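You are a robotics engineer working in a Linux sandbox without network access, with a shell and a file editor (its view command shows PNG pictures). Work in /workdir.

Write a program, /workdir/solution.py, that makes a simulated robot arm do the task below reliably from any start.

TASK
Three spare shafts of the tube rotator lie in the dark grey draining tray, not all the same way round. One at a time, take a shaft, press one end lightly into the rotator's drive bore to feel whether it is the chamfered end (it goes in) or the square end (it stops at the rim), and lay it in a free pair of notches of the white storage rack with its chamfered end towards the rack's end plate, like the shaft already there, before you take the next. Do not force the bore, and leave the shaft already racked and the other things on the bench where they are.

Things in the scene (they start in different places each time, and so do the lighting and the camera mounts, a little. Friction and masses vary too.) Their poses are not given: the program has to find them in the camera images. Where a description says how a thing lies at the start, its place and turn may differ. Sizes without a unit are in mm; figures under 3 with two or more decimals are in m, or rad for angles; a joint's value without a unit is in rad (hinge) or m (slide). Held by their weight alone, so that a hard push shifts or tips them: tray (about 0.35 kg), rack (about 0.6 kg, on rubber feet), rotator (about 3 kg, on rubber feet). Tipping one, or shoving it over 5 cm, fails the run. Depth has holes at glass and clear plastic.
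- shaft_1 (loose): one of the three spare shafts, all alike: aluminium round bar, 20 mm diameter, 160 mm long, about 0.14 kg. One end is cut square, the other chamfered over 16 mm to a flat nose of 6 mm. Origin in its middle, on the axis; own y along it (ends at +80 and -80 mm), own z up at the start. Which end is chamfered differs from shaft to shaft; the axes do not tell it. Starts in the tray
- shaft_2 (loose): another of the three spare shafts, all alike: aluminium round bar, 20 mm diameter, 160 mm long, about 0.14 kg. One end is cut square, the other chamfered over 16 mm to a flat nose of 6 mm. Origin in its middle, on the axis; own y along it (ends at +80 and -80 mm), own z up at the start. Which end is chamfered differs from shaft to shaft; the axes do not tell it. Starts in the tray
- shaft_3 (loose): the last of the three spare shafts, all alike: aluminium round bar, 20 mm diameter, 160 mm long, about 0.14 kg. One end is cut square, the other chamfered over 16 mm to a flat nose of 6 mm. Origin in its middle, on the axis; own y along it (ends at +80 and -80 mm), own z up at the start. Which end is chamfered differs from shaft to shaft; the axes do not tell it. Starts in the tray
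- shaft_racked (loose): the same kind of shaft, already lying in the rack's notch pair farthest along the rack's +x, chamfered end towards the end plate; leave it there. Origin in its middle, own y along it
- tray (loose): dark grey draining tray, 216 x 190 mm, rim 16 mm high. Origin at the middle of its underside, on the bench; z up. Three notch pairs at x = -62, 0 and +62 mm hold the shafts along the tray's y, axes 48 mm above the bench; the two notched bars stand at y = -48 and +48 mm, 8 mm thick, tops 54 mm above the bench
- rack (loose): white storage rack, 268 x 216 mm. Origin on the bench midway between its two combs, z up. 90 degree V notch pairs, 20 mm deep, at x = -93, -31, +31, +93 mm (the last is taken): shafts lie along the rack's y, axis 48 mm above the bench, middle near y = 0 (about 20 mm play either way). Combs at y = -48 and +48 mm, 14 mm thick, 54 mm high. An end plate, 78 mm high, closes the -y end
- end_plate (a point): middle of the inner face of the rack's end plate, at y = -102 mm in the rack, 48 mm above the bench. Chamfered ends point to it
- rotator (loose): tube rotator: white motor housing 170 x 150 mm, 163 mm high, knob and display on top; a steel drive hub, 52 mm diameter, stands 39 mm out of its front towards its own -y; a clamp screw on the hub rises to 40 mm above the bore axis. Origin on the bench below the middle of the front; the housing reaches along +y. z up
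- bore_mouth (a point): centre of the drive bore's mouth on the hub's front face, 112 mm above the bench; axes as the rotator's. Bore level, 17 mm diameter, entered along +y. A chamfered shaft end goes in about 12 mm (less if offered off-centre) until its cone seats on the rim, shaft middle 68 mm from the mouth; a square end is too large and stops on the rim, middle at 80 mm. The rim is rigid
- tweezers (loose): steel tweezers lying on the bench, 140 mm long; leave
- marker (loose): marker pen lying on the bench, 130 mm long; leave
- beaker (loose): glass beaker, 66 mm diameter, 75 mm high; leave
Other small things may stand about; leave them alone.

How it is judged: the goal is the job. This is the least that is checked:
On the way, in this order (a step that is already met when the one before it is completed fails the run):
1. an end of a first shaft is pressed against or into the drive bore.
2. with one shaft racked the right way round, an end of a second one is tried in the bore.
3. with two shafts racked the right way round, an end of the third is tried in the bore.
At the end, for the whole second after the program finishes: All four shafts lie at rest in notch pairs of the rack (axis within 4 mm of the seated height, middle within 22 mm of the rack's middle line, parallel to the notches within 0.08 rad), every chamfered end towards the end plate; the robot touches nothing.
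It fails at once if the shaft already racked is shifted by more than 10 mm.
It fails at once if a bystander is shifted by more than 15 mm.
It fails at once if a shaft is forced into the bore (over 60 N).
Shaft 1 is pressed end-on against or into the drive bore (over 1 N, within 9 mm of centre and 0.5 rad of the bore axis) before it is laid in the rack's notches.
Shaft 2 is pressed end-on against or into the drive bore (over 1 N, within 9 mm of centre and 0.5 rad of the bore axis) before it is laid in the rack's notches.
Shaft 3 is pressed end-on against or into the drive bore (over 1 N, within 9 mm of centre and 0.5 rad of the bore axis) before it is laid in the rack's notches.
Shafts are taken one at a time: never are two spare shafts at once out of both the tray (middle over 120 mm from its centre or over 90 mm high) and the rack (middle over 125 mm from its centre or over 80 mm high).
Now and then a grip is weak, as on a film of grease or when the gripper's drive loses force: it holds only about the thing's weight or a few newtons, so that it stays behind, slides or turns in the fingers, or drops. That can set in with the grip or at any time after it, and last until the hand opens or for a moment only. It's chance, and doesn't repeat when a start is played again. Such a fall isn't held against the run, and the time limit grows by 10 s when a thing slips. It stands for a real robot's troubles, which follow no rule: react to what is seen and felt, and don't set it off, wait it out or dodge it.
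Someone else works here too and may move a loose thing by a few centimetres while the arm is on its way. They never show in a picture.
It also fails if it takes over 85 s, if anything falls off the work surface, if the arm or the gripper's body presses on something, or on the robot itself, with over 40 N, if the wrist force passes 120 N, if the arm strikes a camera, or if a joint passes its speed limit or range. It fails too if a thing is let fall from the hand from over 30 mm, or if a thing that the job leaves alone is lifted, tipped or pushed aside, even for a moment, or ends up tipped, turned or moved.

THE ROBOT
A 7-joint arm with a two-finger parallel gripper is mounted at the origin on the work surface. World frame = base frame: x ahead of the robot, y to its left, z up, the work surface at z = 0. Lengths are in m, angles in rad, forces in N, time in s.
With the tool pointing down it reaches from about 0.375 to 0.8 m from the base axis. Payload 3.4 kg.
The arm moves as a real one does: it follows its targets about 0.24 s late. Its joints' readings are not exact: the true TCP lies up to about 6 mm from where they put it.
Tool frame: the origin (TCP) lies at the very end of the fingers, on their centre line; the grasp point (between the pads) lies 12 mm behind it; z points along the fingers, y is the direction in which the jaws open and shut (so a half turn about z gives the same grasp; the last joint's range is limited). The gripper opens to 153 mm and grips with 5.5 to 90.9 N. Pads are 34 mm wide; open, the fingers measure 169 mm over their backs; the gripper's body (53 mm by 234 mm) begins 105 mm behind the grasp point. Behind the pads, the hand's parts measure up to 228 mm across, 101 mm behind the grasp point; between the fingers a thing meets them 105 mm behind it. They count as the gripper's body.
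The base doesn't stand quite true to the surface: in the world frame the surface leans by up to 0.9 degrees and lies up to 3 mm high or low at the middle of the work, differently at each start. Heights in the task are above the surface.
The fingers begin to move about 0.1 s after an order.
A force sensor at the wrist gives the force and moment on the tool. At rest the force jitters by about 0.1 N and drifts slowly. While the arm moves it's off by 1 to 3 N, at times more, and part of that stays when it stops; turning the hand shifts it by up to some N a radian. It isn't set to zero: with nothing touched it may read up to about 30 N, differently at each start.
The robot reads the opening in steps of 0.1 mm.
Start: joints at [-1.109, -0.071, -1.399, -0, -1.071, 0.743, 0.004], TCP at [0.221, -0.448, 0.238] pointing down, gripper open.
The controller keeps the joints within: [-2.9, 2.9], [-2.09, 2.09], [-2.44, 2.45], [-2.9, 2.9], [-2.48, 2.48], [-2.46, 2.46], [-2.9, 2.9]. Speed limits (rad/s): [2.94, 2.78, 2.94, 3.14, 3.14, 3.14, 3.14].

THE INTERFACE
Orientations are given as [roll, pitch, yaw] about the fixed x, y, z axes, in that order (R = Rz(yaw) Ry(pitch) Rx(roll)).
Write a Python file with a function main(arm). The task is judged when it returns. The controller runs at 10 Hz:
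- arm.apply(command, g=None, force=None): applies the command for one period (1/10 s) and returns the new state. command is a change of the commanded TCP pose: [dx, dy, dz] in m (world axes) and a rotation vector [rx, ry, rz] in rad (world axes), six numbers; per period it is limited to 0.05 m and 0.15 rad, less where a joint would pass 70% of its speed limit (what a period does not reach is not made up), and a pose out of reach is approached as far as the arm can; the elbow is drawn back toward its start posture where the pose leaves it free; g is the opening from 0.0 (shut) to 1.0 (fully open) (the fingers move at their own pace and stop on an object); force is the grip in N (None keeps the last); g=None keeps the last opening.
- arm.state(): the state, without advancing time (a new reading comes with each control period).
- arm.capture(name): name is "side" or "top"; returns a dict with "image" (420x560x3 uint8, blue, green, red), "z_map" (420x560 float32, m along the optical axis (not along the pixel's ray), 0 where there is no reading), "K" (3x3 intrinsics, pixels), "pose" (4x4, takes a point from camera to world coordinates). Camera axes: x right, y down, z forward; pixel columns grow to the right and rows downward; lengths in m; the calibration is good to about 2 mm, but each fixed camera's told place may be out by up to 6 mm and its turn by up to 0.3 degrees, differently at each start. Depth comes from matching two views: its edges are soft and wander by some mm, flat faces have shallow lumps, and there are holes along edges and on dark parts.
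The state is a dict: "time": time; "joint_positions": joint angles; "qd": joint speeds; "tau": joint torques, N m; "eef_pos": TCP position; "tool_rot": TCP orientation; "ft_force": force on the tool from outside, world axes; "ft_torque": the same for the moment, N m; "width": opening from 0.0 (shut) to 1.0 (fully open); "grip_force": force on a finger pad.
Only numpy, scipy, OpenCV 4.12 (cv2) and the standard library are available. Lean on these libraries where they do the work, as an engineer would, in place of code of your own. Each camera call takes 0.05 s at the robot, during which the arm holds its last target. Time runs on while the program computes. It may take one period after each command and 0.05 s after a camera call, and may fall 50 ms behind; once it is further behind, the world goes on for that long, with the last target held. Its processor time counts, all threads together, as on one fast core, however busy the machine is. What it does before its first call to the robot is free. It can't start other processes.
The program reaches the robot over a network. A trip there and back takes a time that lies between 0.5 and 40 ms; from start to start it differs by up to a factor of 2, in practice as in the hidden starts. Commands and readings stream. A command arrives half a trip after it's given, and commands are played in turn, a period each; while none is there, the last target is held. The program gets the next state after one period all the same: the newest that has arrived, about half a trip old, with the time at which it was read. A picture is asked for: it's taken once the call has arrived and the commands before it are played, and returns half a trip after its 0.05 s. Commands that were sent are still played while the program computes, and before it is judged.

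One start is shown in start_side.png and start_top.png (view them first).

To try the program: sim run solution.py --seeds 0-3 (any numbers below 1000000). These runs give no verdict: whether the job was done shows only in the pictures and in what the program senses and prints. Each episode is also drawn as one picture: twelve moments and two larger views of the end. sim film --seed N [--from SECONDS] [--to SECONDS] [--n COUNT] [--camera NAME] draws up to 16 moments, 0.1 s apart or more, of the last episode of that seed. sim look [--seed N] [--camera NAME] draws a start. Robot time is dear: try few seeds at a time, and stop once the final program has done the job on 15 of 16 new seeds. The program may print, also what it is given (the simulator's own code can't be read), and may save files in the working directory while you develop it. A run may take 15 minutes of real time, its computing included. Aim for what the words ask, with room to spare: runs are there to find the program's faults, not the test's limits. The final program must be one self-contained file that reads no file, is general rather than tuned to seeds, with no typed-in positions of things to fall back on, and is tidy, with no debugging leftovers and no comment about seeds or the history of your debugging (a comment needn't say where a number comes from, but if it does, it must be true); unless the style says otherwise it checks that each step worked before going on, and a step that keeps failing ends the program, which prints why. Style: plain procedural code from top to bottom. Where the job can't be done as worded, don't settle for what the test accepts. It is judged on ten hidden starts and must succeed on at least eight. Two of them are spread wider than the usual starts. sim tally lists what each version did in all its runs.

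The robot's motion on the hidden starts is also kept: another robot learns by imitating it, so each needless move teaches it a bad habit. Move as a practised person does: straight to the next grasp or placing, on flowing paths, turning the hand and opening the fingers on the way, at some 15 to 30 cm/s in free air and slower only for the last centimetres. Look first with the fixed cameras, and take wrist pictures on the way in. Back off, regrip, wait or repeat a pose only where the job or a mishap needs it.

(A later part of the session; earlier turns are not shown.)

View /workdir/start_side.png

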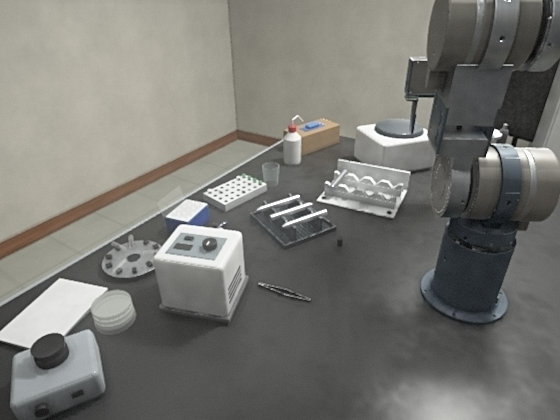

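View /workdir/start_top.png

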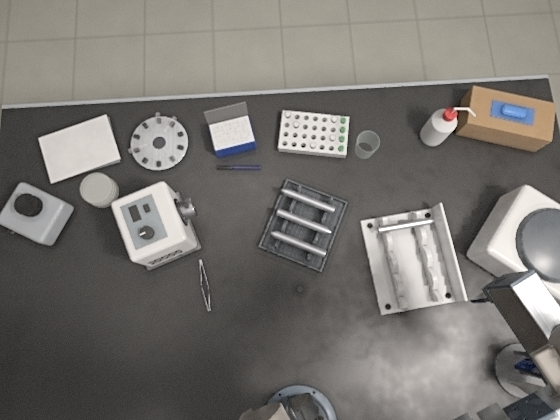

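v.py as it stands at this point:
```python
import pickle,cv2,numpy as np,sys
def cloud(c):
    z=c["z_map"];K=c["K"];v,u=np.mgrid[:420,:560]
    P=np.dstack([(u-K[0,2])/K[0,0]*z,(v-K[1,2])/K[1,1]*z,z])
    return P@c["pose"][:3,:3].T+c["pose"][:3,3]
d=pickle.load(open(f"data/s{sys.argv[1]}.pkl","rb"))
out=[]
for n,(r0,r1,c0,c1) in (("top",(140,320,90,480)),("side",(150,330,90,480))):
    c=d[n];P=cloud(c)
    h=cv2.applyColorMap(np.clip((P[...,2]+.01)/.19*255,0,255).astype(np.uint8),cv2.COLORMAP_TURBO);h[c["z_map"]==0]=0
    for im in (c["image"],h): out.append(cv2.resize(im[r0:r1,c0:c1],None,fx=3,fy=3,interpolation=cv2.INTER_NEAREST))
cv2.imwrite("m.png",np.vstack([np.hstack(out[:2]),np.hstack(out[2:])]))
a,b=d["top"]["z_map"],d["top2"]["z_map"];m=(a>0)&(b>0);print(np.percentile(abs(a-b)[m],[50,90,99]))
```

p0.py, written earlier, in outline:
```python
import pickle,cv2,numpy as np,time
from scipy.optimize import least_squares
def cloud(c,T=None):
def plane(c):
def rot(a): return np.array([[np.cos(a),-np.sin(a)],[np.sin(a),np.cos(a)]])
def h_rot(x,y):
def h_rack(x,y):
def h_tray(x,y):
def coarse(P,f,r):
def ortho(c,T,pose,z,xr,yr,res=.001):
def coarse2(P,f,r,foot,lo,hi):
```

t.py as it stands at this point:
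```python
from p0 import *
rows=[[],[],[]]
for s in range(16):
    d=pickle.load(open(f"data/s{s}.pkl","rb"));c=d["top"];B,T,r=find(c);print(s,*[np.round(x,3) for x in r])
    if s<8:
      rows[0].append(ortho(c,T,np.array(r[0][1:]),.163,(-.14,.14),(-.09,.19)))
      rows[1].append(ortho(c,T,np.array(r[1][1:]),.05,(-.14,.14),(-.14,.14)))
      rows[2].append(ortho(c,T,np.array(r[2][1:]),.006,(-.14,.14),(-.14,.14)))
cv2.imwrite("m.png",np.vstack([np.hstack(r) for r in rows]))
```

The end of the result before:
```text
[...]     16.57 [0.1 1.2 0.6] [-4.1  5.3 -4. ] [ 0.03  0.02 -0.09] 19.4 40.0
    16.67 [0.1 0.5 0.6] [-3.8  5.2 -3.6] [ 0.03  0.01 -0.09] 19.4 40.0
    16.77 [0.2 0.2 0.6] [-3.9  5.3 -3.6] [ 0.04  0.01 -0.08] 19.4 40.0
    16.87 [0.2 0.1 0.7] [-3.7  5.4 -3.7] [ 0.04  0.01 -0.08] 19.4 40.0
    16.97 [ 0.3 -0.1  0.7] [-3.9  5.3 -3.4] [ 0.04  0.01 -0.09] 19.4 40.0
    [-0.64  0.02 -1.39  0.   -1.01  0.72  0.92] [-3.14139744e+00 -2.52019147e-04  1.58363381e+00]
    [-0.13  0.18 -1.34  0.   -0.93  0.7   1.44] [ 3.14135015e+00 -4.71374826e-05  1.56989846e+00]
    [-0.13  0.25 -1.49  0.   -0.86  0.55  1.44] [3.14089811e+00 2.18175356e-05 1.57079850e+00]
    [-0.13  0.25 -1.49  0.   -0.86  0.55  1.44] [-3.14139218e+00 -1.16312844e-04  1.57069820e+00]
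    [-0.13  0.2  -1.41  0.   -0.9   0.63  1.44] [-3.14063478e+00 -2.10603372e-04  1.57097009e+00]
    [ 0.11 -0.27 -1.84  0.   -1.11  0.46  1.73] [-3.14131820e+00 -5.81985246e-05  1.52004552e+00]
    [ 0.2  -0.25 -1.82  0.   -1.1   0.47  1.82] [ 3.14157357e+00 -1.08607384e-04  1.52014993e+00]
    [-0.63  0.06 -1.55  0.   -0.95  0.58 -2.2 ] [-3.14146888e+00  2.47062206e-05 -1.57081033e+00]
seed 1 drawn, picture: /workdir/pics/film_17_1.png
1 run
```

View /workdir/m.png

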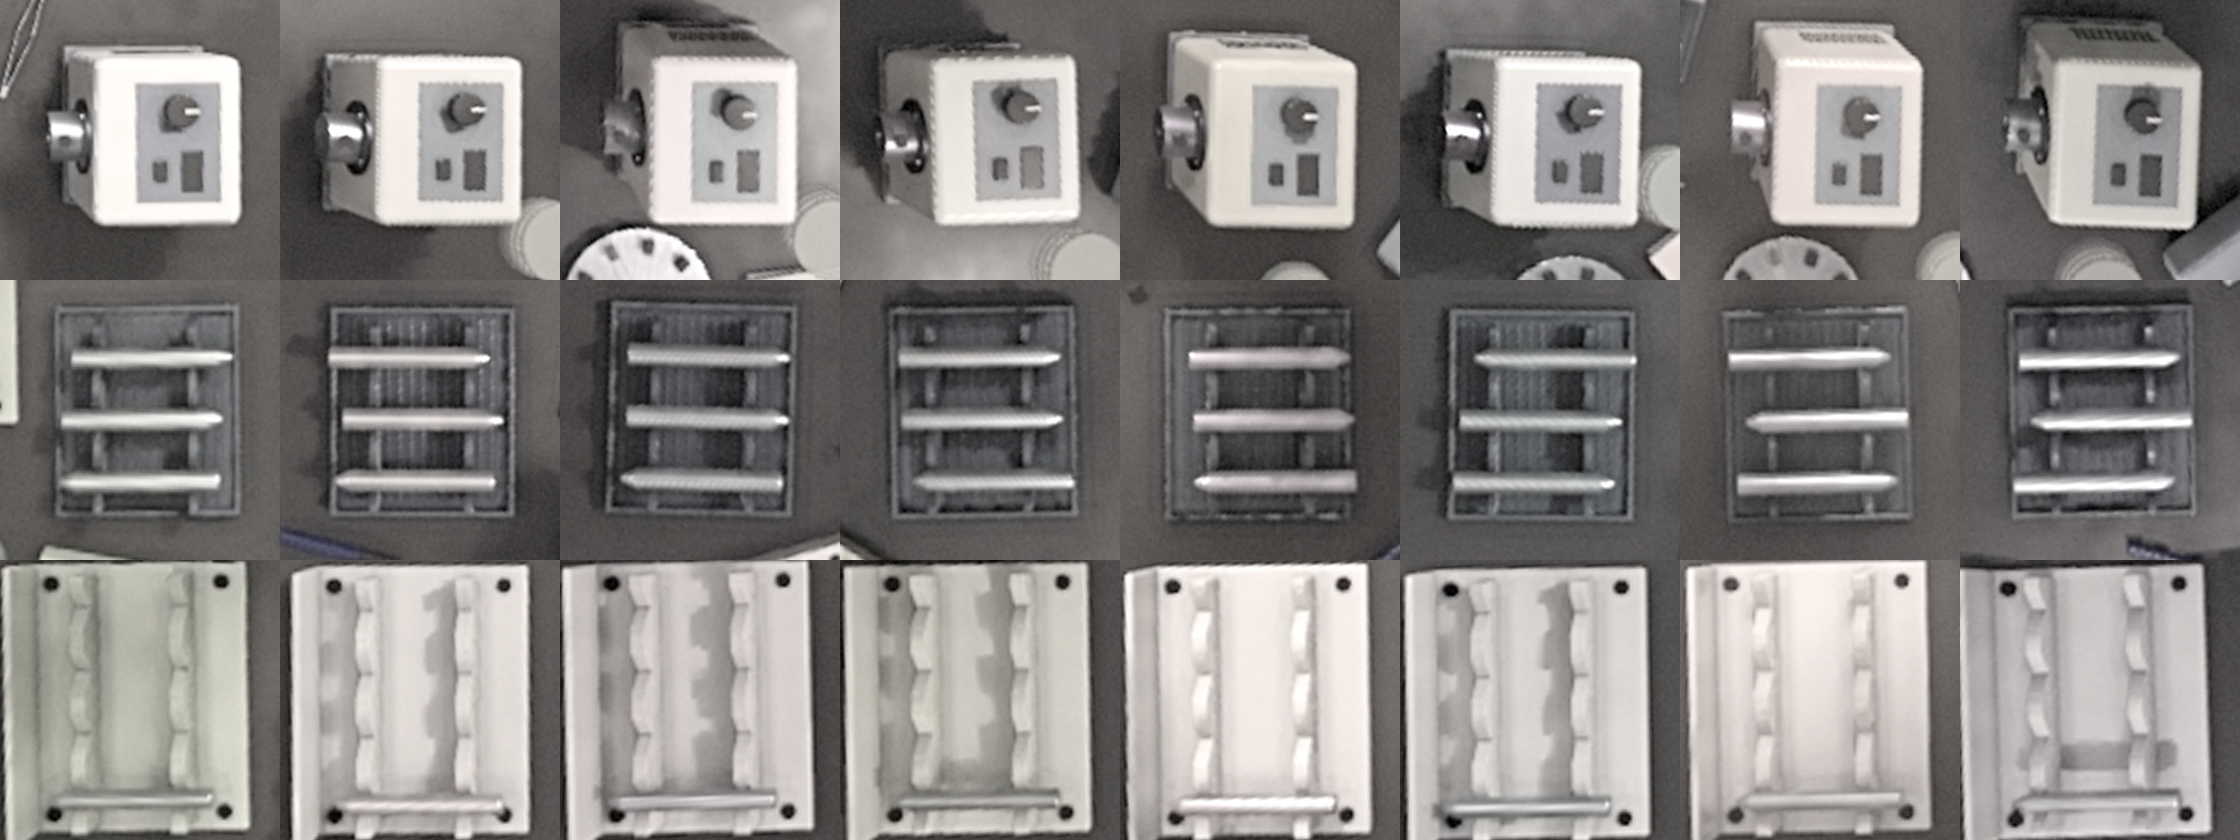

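```bash
cd /workdir; cat > v.py <<'E'
import pickle,cv2,numpy as np
log,pics,B,r=pickle.load(open("data/e1.pkl","rb"))
ims=[np.vstack([p["top"]["image"],p["side"]["image"]]) for p in pics]
cv2.imwrite("m.png",np.vstack([np.hstack(ims[:4]),np.hstack(ims[4:])]))
E
python3 v.py
```

View /workdir/m.png

View /workdir/pics/film_17_1.png

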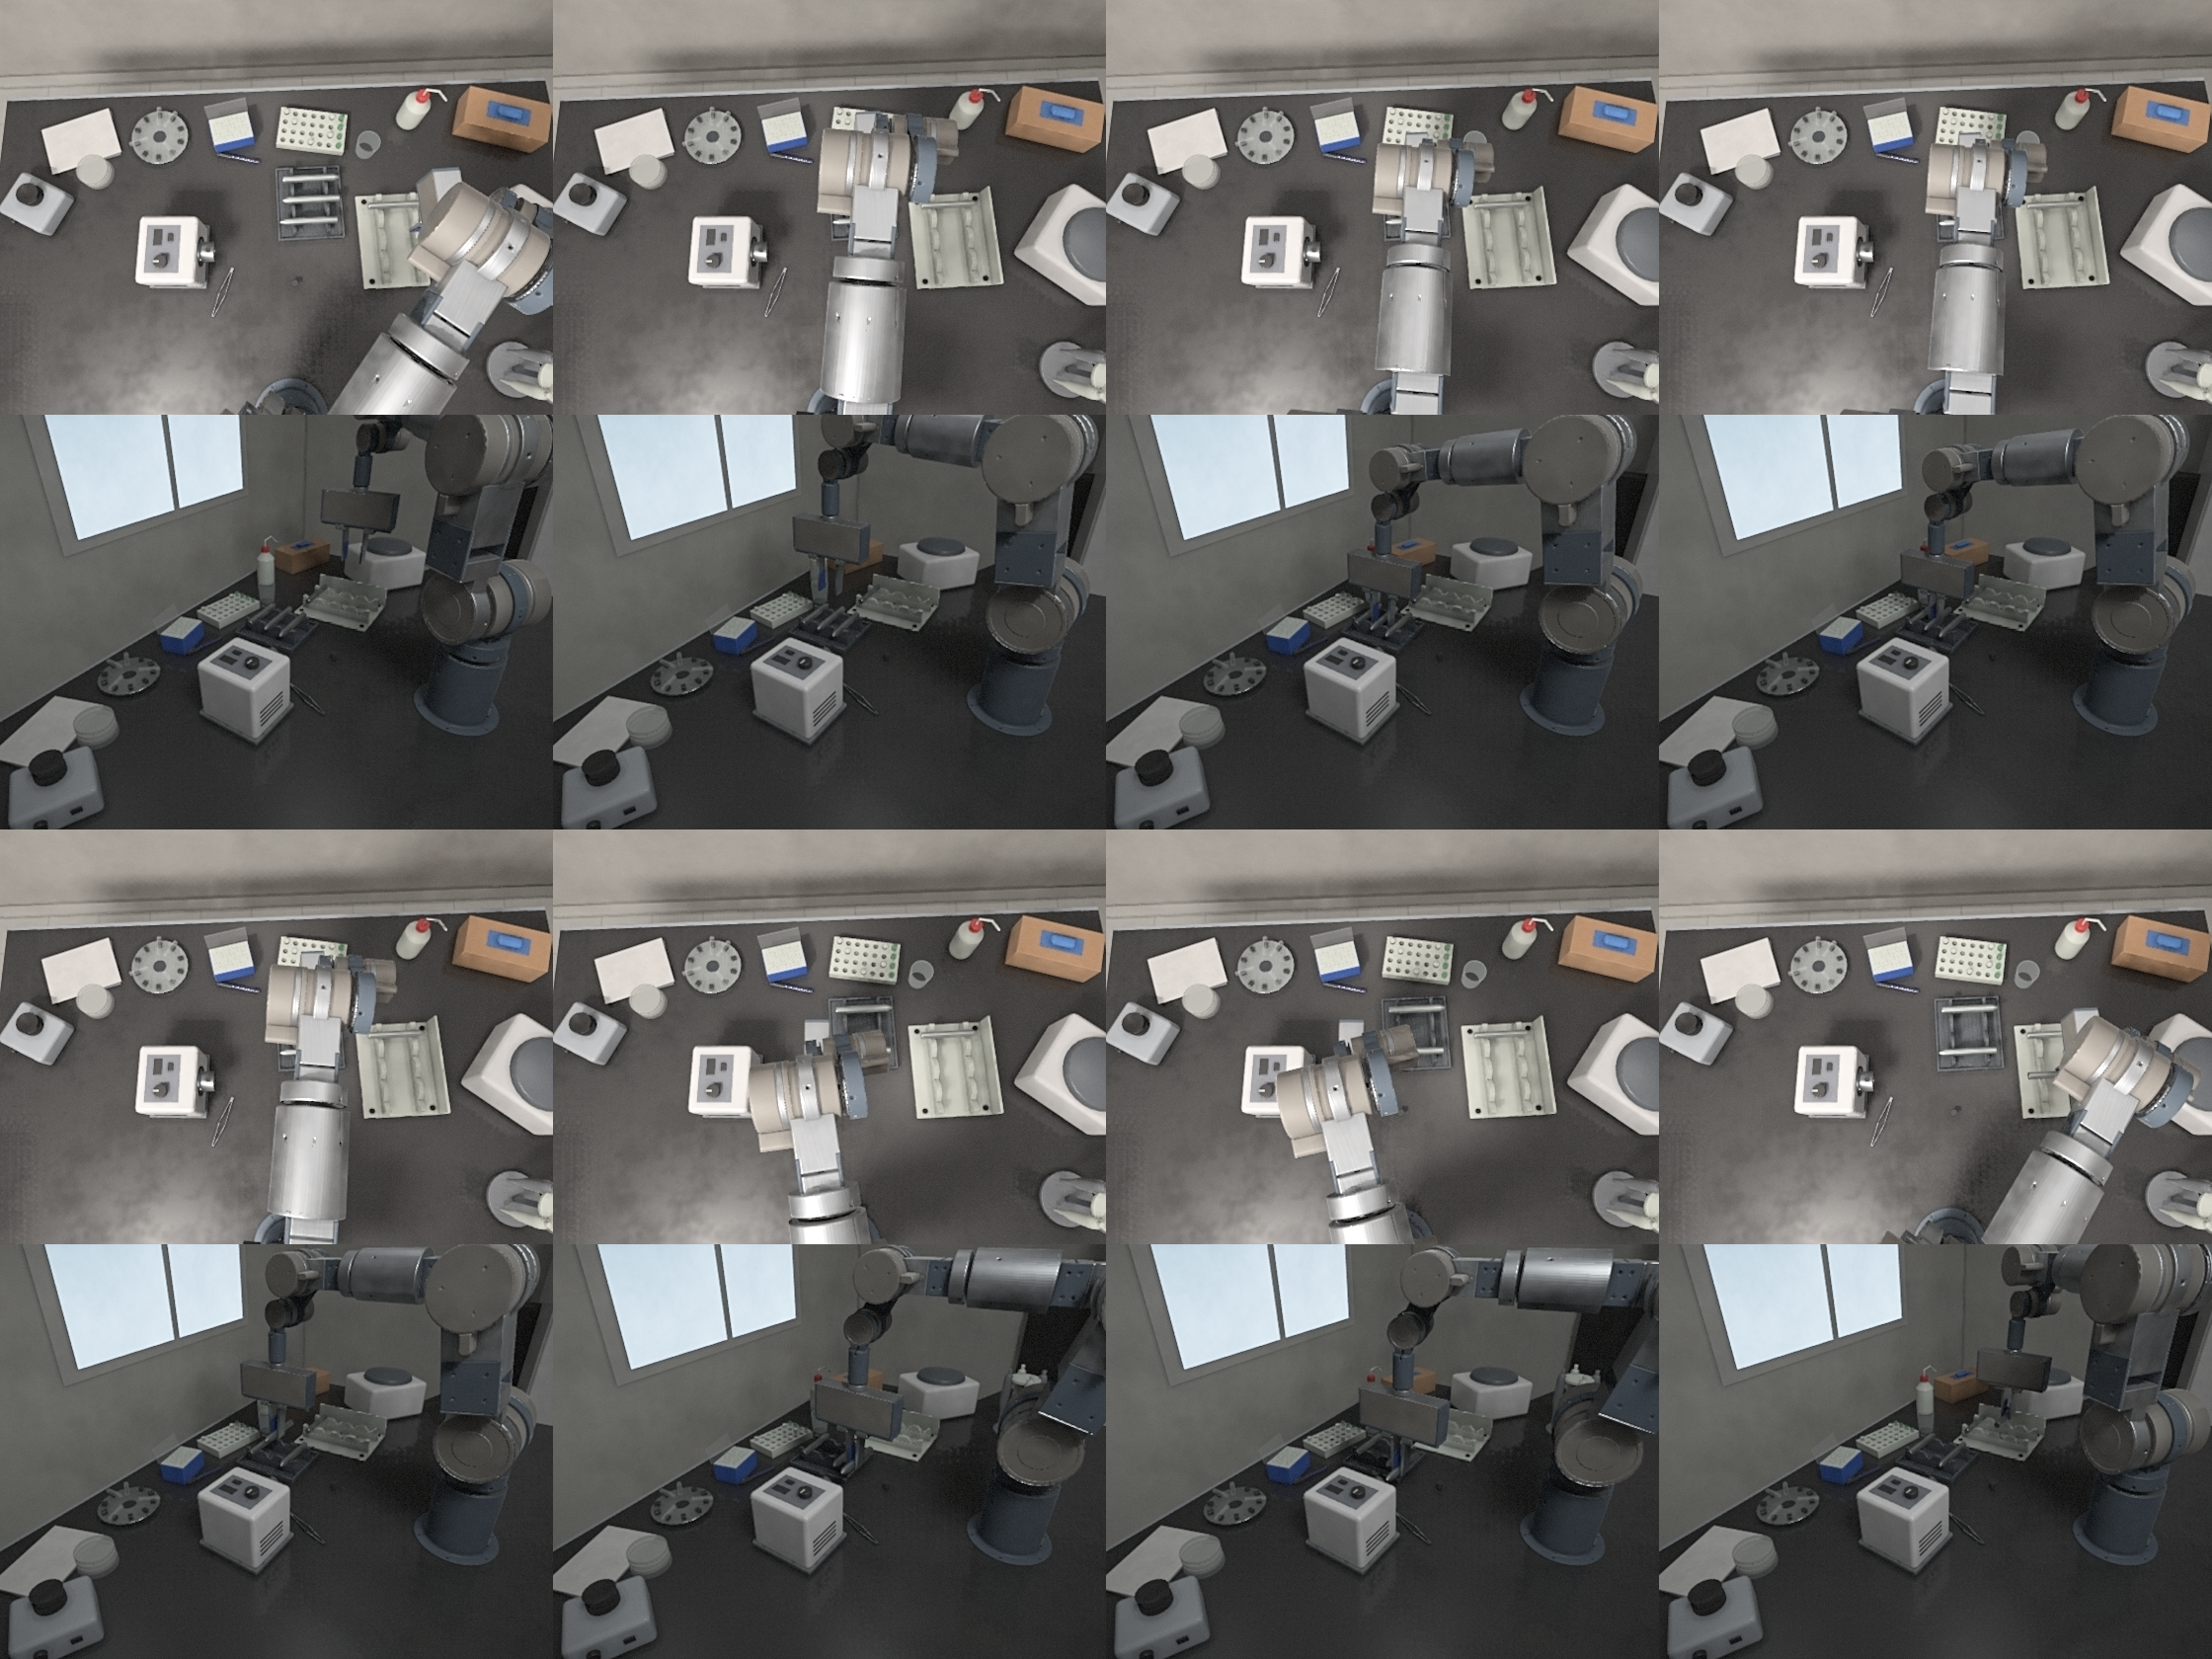

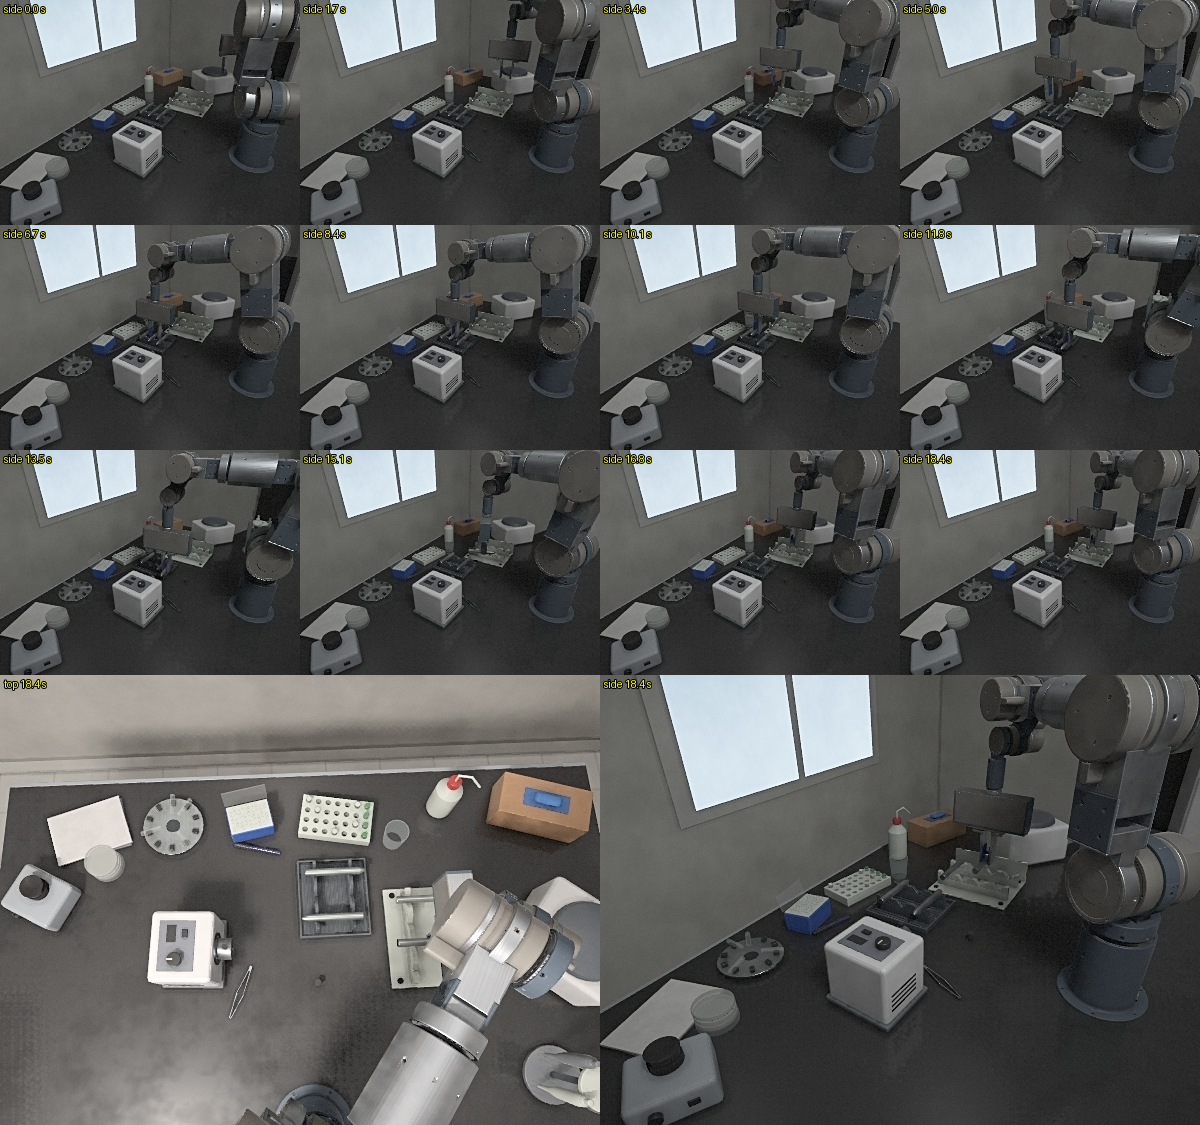

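```bash
cd /workdir; cat > v.py <<'E'
from p0 import *
from scipy.spatial.transform import Rotation as Ro
log,pics,B,r=pickle.load(open("data/e1.pkl","rb"))
rows=[];sc=[]
for k in (1,4,5,6,7):
    p=pics[k];c=p["side"];s=p["s"];P=cloud(c)
    R=Ro.from_euler("xyz",s["tool_rot"]).as_matrix();Q=(P-s["eef_pos"])@R
    uv=c["K"]@(c["pose"][:3,:3].T@(s["eef_pos"]-c["pose"][:3,3]));u,v=(uv[:2]/uv[2]).astype(int)
    z=c["z_map"];h=cv2.applyColorMap(np.clip((z-uv[2]+.25)/.5*255,0,255).astype(np.uint8),cv2.COLORMAP_TURBO);h[z==0]=0
    im=np.clip(c["image"]*2.,0,255).astype(np.uint8)
    col=[cv2.resize(x[v-110:v+30,u-55:u+55],None,fx=4,fy=4,interpolation=cv2.INTER_NEAREST) for x in(im,h)]
    Q=Q[(z>0)&(abs(Q[...,0])<.11)&(abs(Q[...,1])<.14)&(Q[...,2]<.01)&(Q[...,2]>-.26)]
    for a,b in((1,2),(0,2)):
        g=np.full((540 if a else 540,440,3),255,np.uint8)
        for t in np.arange(-.25,.15,.05): cv2.line(g,(int(220+t*1500),0),(int(220+t*1500),540),(200,200,200));cv2.line(g,(0,int(480+t*1500)),(440,int(480+t*1500)),(200,200,200))
        g[(480+Q[:,b]*1500).astype(int),np.clip(220+Q[:,a]*1500,0,439).astype(int)]=0;col.append(cv2.erode(g,np.ones((2,2)))[60:520])
    rows.append(np.vstack(col))
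cv2.imwrite("m.png",np.hstack(rows))
E
python3 v.py
```

View /workdir/m.png

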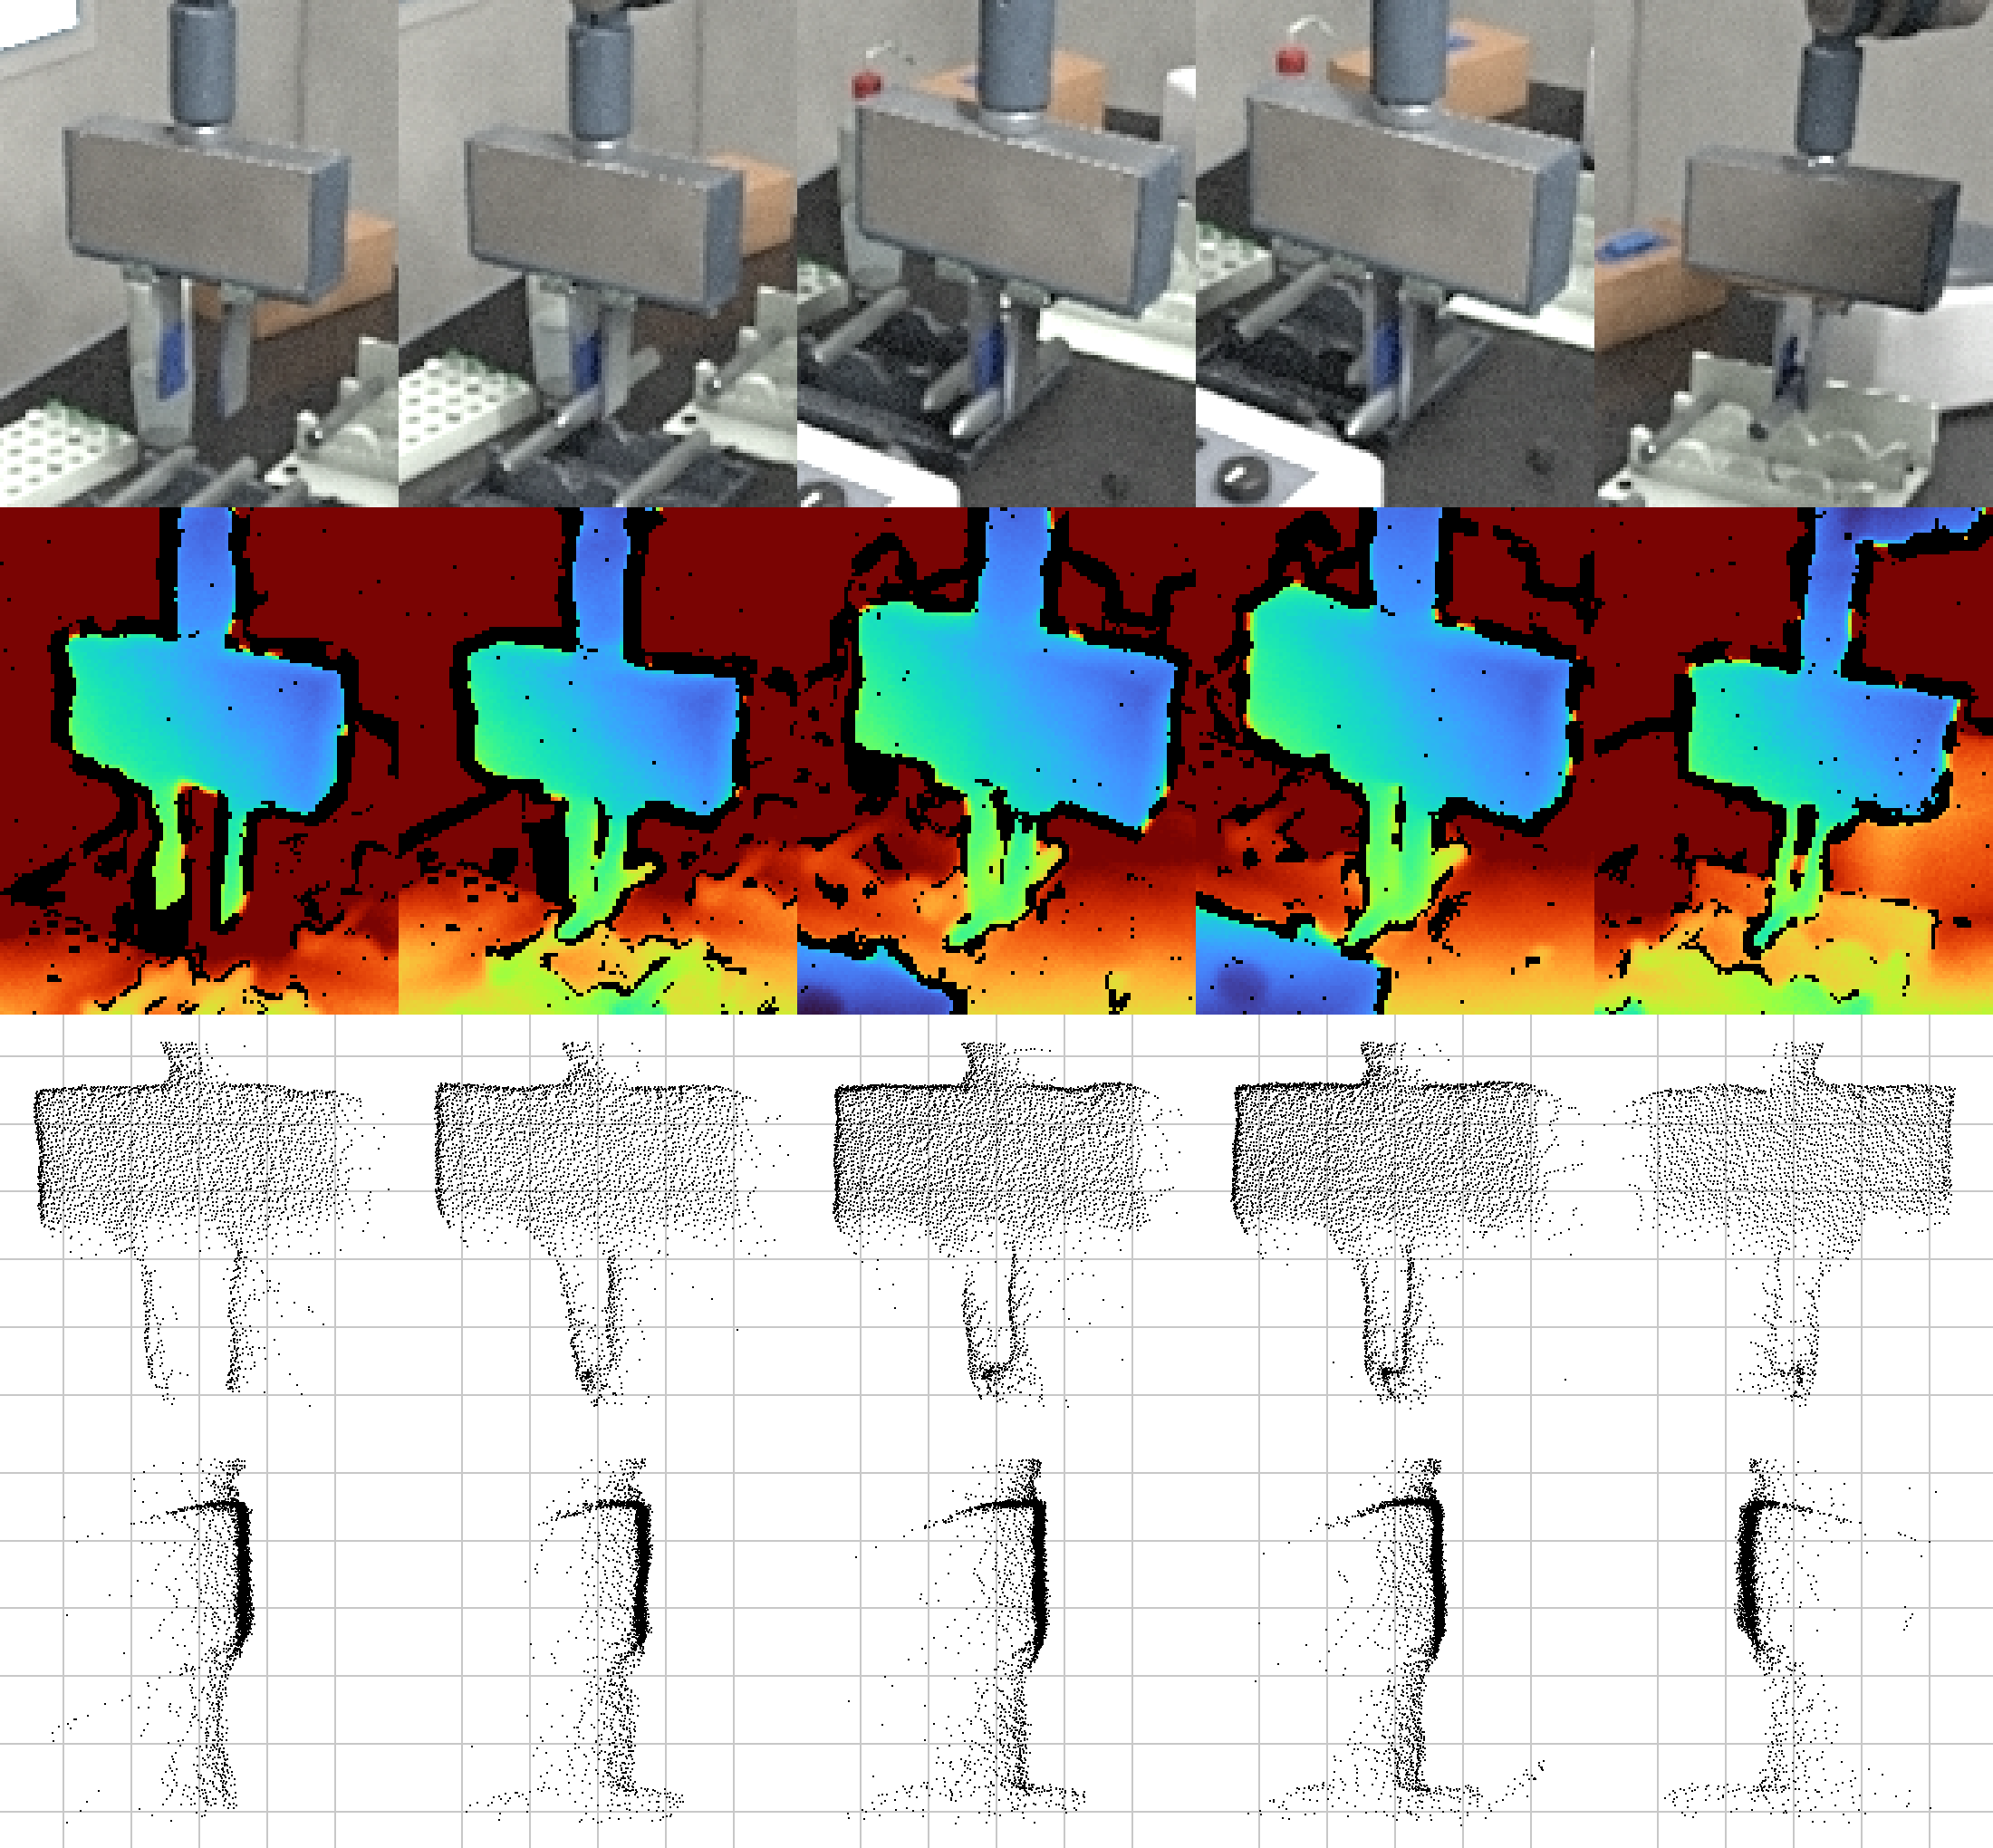

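```bash
cd /workdir; cat > per.py <<'E'
import cv2
import numpy as np
from scipy.ndimage import map_coordinates, gaussian_filter1d
from scipy.optimize import least_squares
from scipy.spatial.transform import Rotation
cv2.setNumThreads(1)
RADIUS, HALF = 0.010, 0.080
SEAT_Z=0.048
TRAY_SLOTS=(-0.062,0.0,0.062)
def turn(yaw):
    c, s = np.cos(yaw), np.sin(yaw)
    return np.array([[c, -s, 0], [s, c, 0], [0, 0, 1]])
def to_scene(pose, p):
    return np.asarray(p) @ turn(pose[2]).T + [pose[0], pose[1], 0]
def to_local(pose, p):
    return (np.asarray(p) - [pose[0], pose[1], 0]) @ turn(pose[2])
def box(p, centre, half):
    q = np.abs(p - centre) - half
    return np.linalg.norm(np.maximum(q, 0), axis=1) + np.minimum(q.max(axis=1), 0)
def rod(p, centre, radius=RADIUS, half=HALF):
    q = p - centre
    return np.maximum(np.hypot(q[:, 0], q[:, 2]) - radius, np.abs(q[:, 1]) - half)
def rotator_shape(p):
    return np.minimum(box(p,(0,.075,.0815),(.075,.065,.0715))-.01, rod(p,(0,-.0195,.112),.026,.0195))
def tray_shape(p, shafts):
    bars=box(np.abs(p),(0,.048,.025),(.1,.004,.025))
    return np.min([bars]+[rod(p,(x,y,SEAT_Z)) for x,y in shafts],axis=0)
def rack_shape(p, shafts):
    notch=(p[:,2]-.034-np.abs(p[:,0]%.062-.031))*.7
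    combs=np.maximum(box(np.abs(p),(0,.048,.027),(.128,.007,.027)),notch)
    return np.min([combs,box(p,(0,-.106,.039),(.134,.004,.039))]+[rod(p,(x,y,SEAT_Z)) for x,y in shafts],axis=0)
def make_view(shot, fix):
    T=fix@shot["pose"];K=shot["K"];z=shot["z_map"]
    v,u=np.nonzero(z);d=z[v,u]
    pts=np.c_[(u-K[0,2])/K[0,0]*d,(v-K[1,2])/K[1,1]*d,d]@T[:3,:3].T+T[:3,3]
    return dict(grey=cv2.cvtColor(shot["image"],cv2.COLOR_BGR2GRAY).astype(np.float32),z=z,K=K,T=T,points=pts)
def sample(view,p,key="grey"):
    q=(p-view["T"][:3,3])@view["T"][:3,:3]@view["K"].T
    return map_coordinates(view[key],[q[...,1]/q[...,2],q[...,0]/q[...,2]],order=1)
def refine(view,shape,pose,lo,hi):
    p=view["points"];p=p[(p[:,2]>lo)&(p[:,2]<hi)&(abs(p[:,0]-pose[0])<.22)&(abs(p[:,1]-pose[1])<.22)]
    p=p[abs(shape(to_local(pose,p)))<.012];p=p[::1+len(p)//1200]
    r=least_squares(lambda q:shape(to_local(q,p)),pose,loss="soft_l1",f_scale=.002,x_scale=[1,1,10],xtol=1e-4,ftol=1e-3)
    return r.x
def edge_offsets(view,pose,pts,nrm,reach=.007):
    t=np.arange(-reach,reach+1e-6,.0005)
    prof=sample(view,to_scene(pose,pts[:,None]+t[:,None]*nrm[:,None]))
    g=gaussian_filter1d(prof,2,axis=1,order=1)
    return t[g.argmax(1)],g.max(1)
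E
cat > t.py <<'E'
from per import *
import p0,pickle,time
np.set_printoptions(suppress=True,linewidth=200,precision=1)
acc={k:[] for k in("top","side")};rk=[];cl=[]
for s in range(16):
    d=pickle.load(open(f"data/s{s}.pkl","rb"));B,T,r=p0.find(d["top"]);res={}
    for n in("top","side"):
        v=make_view(d[n],np.linalg.inv(p0.plane(d[n])[0]));t=time.time();o=[]
        for sh,p,lo,hi in((rotator_shape,r[0],.04,.175),(lambda p:tray_shape(p,[(x,0) for x in TRAY_SLOTS]),r[1],.03,.07),(lambda p:rack_shape(p,[(.093,0)]),r[2],.025,.09)):
            q=refine(v,sh,np.array(p[1:]),lo,hi);q=refine(v,sh,q,lo,hi);o.append(q)
        res[n]=np.array(o)
        acc[n].append(p0.ortho(d[n],v["T"],o[0],.163,(-.12,.12),(-.06,.18),.0005))
        if n=="top":rk.append(p0.ortho(d[n],v["T"],o[2],.006,(-.15,.15),(-.12,.12),.0005));
        P=to_local(o[0],v["points"]);P=P[(abs(P[:,0])<.06)&(abs(P[:,1]-.03)<.01)&(P[:,2]>.14)];print("%.1f"%(1000*np.median(P[:,2])),end=" ")
    print(s,*((res["side"]-res["top"])*1000),round(time.time()-t,3))
a=np.vstack([np.mean(acc[n],0) for n in acc]).astype(np.uint8)
b=np.zeros((960,480,3),np.uint8);b[:600]=np.mean(rk,0)
cv2.imwrite("m.png",np.hstack([a,b]))
E
python3 t.py
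cat > v.py <<'E'
import pickle,cv2,numpy as np
D=[pickle.load(open(f"data/s{i}.pkl","rb")) for i in (3,7,12,14)]
cv2.imwrite("m1.png",np.vstack([np.hstack([d[n]["image"] for d in D]) for n in("top","side")]+[np.hstack([np.dstack([(d[n]["z_map"]>0).astype(np.uint8)*255]*3) for d in D]) for n in("top",)]))
E
python3 v.py
```

View /workdir/m.png

View /workdir/m1.png

```text
163.8 161.4 0 [ 3.8 -7.3 18. ] [  3.   -3.8 -16. ] [ 6.3 -1.6  2.3] 0.048
162.4 163.1 1 [-8.9  2.1 -0.2] [-5.4  6.  -2.7] [-2.7  2.2 16.1] 0.043
163.4 163.2 2 [-2.1  6.2  8.5] [ -0.4  12.7 -38.8] [  0.1  13.4 -15.4] 0.054
163.0 163.1 3 [0.2 4.9 8.3] [  0.6   6.1 -16.4] [-1.7  7.7  1. ] 0.046
162.5 163.6 4 [ 4.8  0.2 -0.7] [ 7.9 -3.6  5.6] [ 2.  -1.1 13.9] 0.049
163.3 163.4 5 [ -0.8   0.2 -14.6] [ 2.5  1.4 -5.5] [-0.8  4.3 20.8] 0.048
163.1 162.4 6 [ 5.2  3.3 -5.9] [ 3.8  5.5 15.7] [ 5.3  7.1 -1.4] 0.044
163.7 165.9 7 [  2.8   4.8 -22.4] [ 8.2  7.9 10.9] [ 8.7  6.2 13.3] 0.058
162.4 163.6 8 [-6.5  1.5  3.8] [ -3.    6.3 -19. ] [-7.3  5.8  1.5] 0.049
163.6 164.8 9 [-4.3  2.5 -0.4] [-2.   0.8  7.7] [ 5.2  5.6 17.5] 0.046
163.5 162.3 10 [-1.1  6.5 13.8] [  1.3   8.2 -14.8] [-1.3  8.   6.8] 0.043
162.3 161.1 11 [11.9  5.9  7.3] [12.3  6.6 24.9] [14.1  8.4 -2.4] 0.049
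163.0 164.3 12 [1.3 2.6 2.1] [  5.8   6.  -12.7] [ 8.9  4.2 21. ] 0.048
163.5 163.7 13 [-6.4 -2.4 10.5] [-3.   1.7 -1. ] [-0.9 -0.6  1.8] 0.042
163.2 165.6 14 [ 5.7 -3.4 21.6] [ 7.9 -1.7  3.3] [9.1 0.8 6.6] 0.047
163.8 163.4 15 [-3.4  3.  -0. ] [-3.9  6.5 11.1] [-1.1  8.7  1. ] 0.047
```

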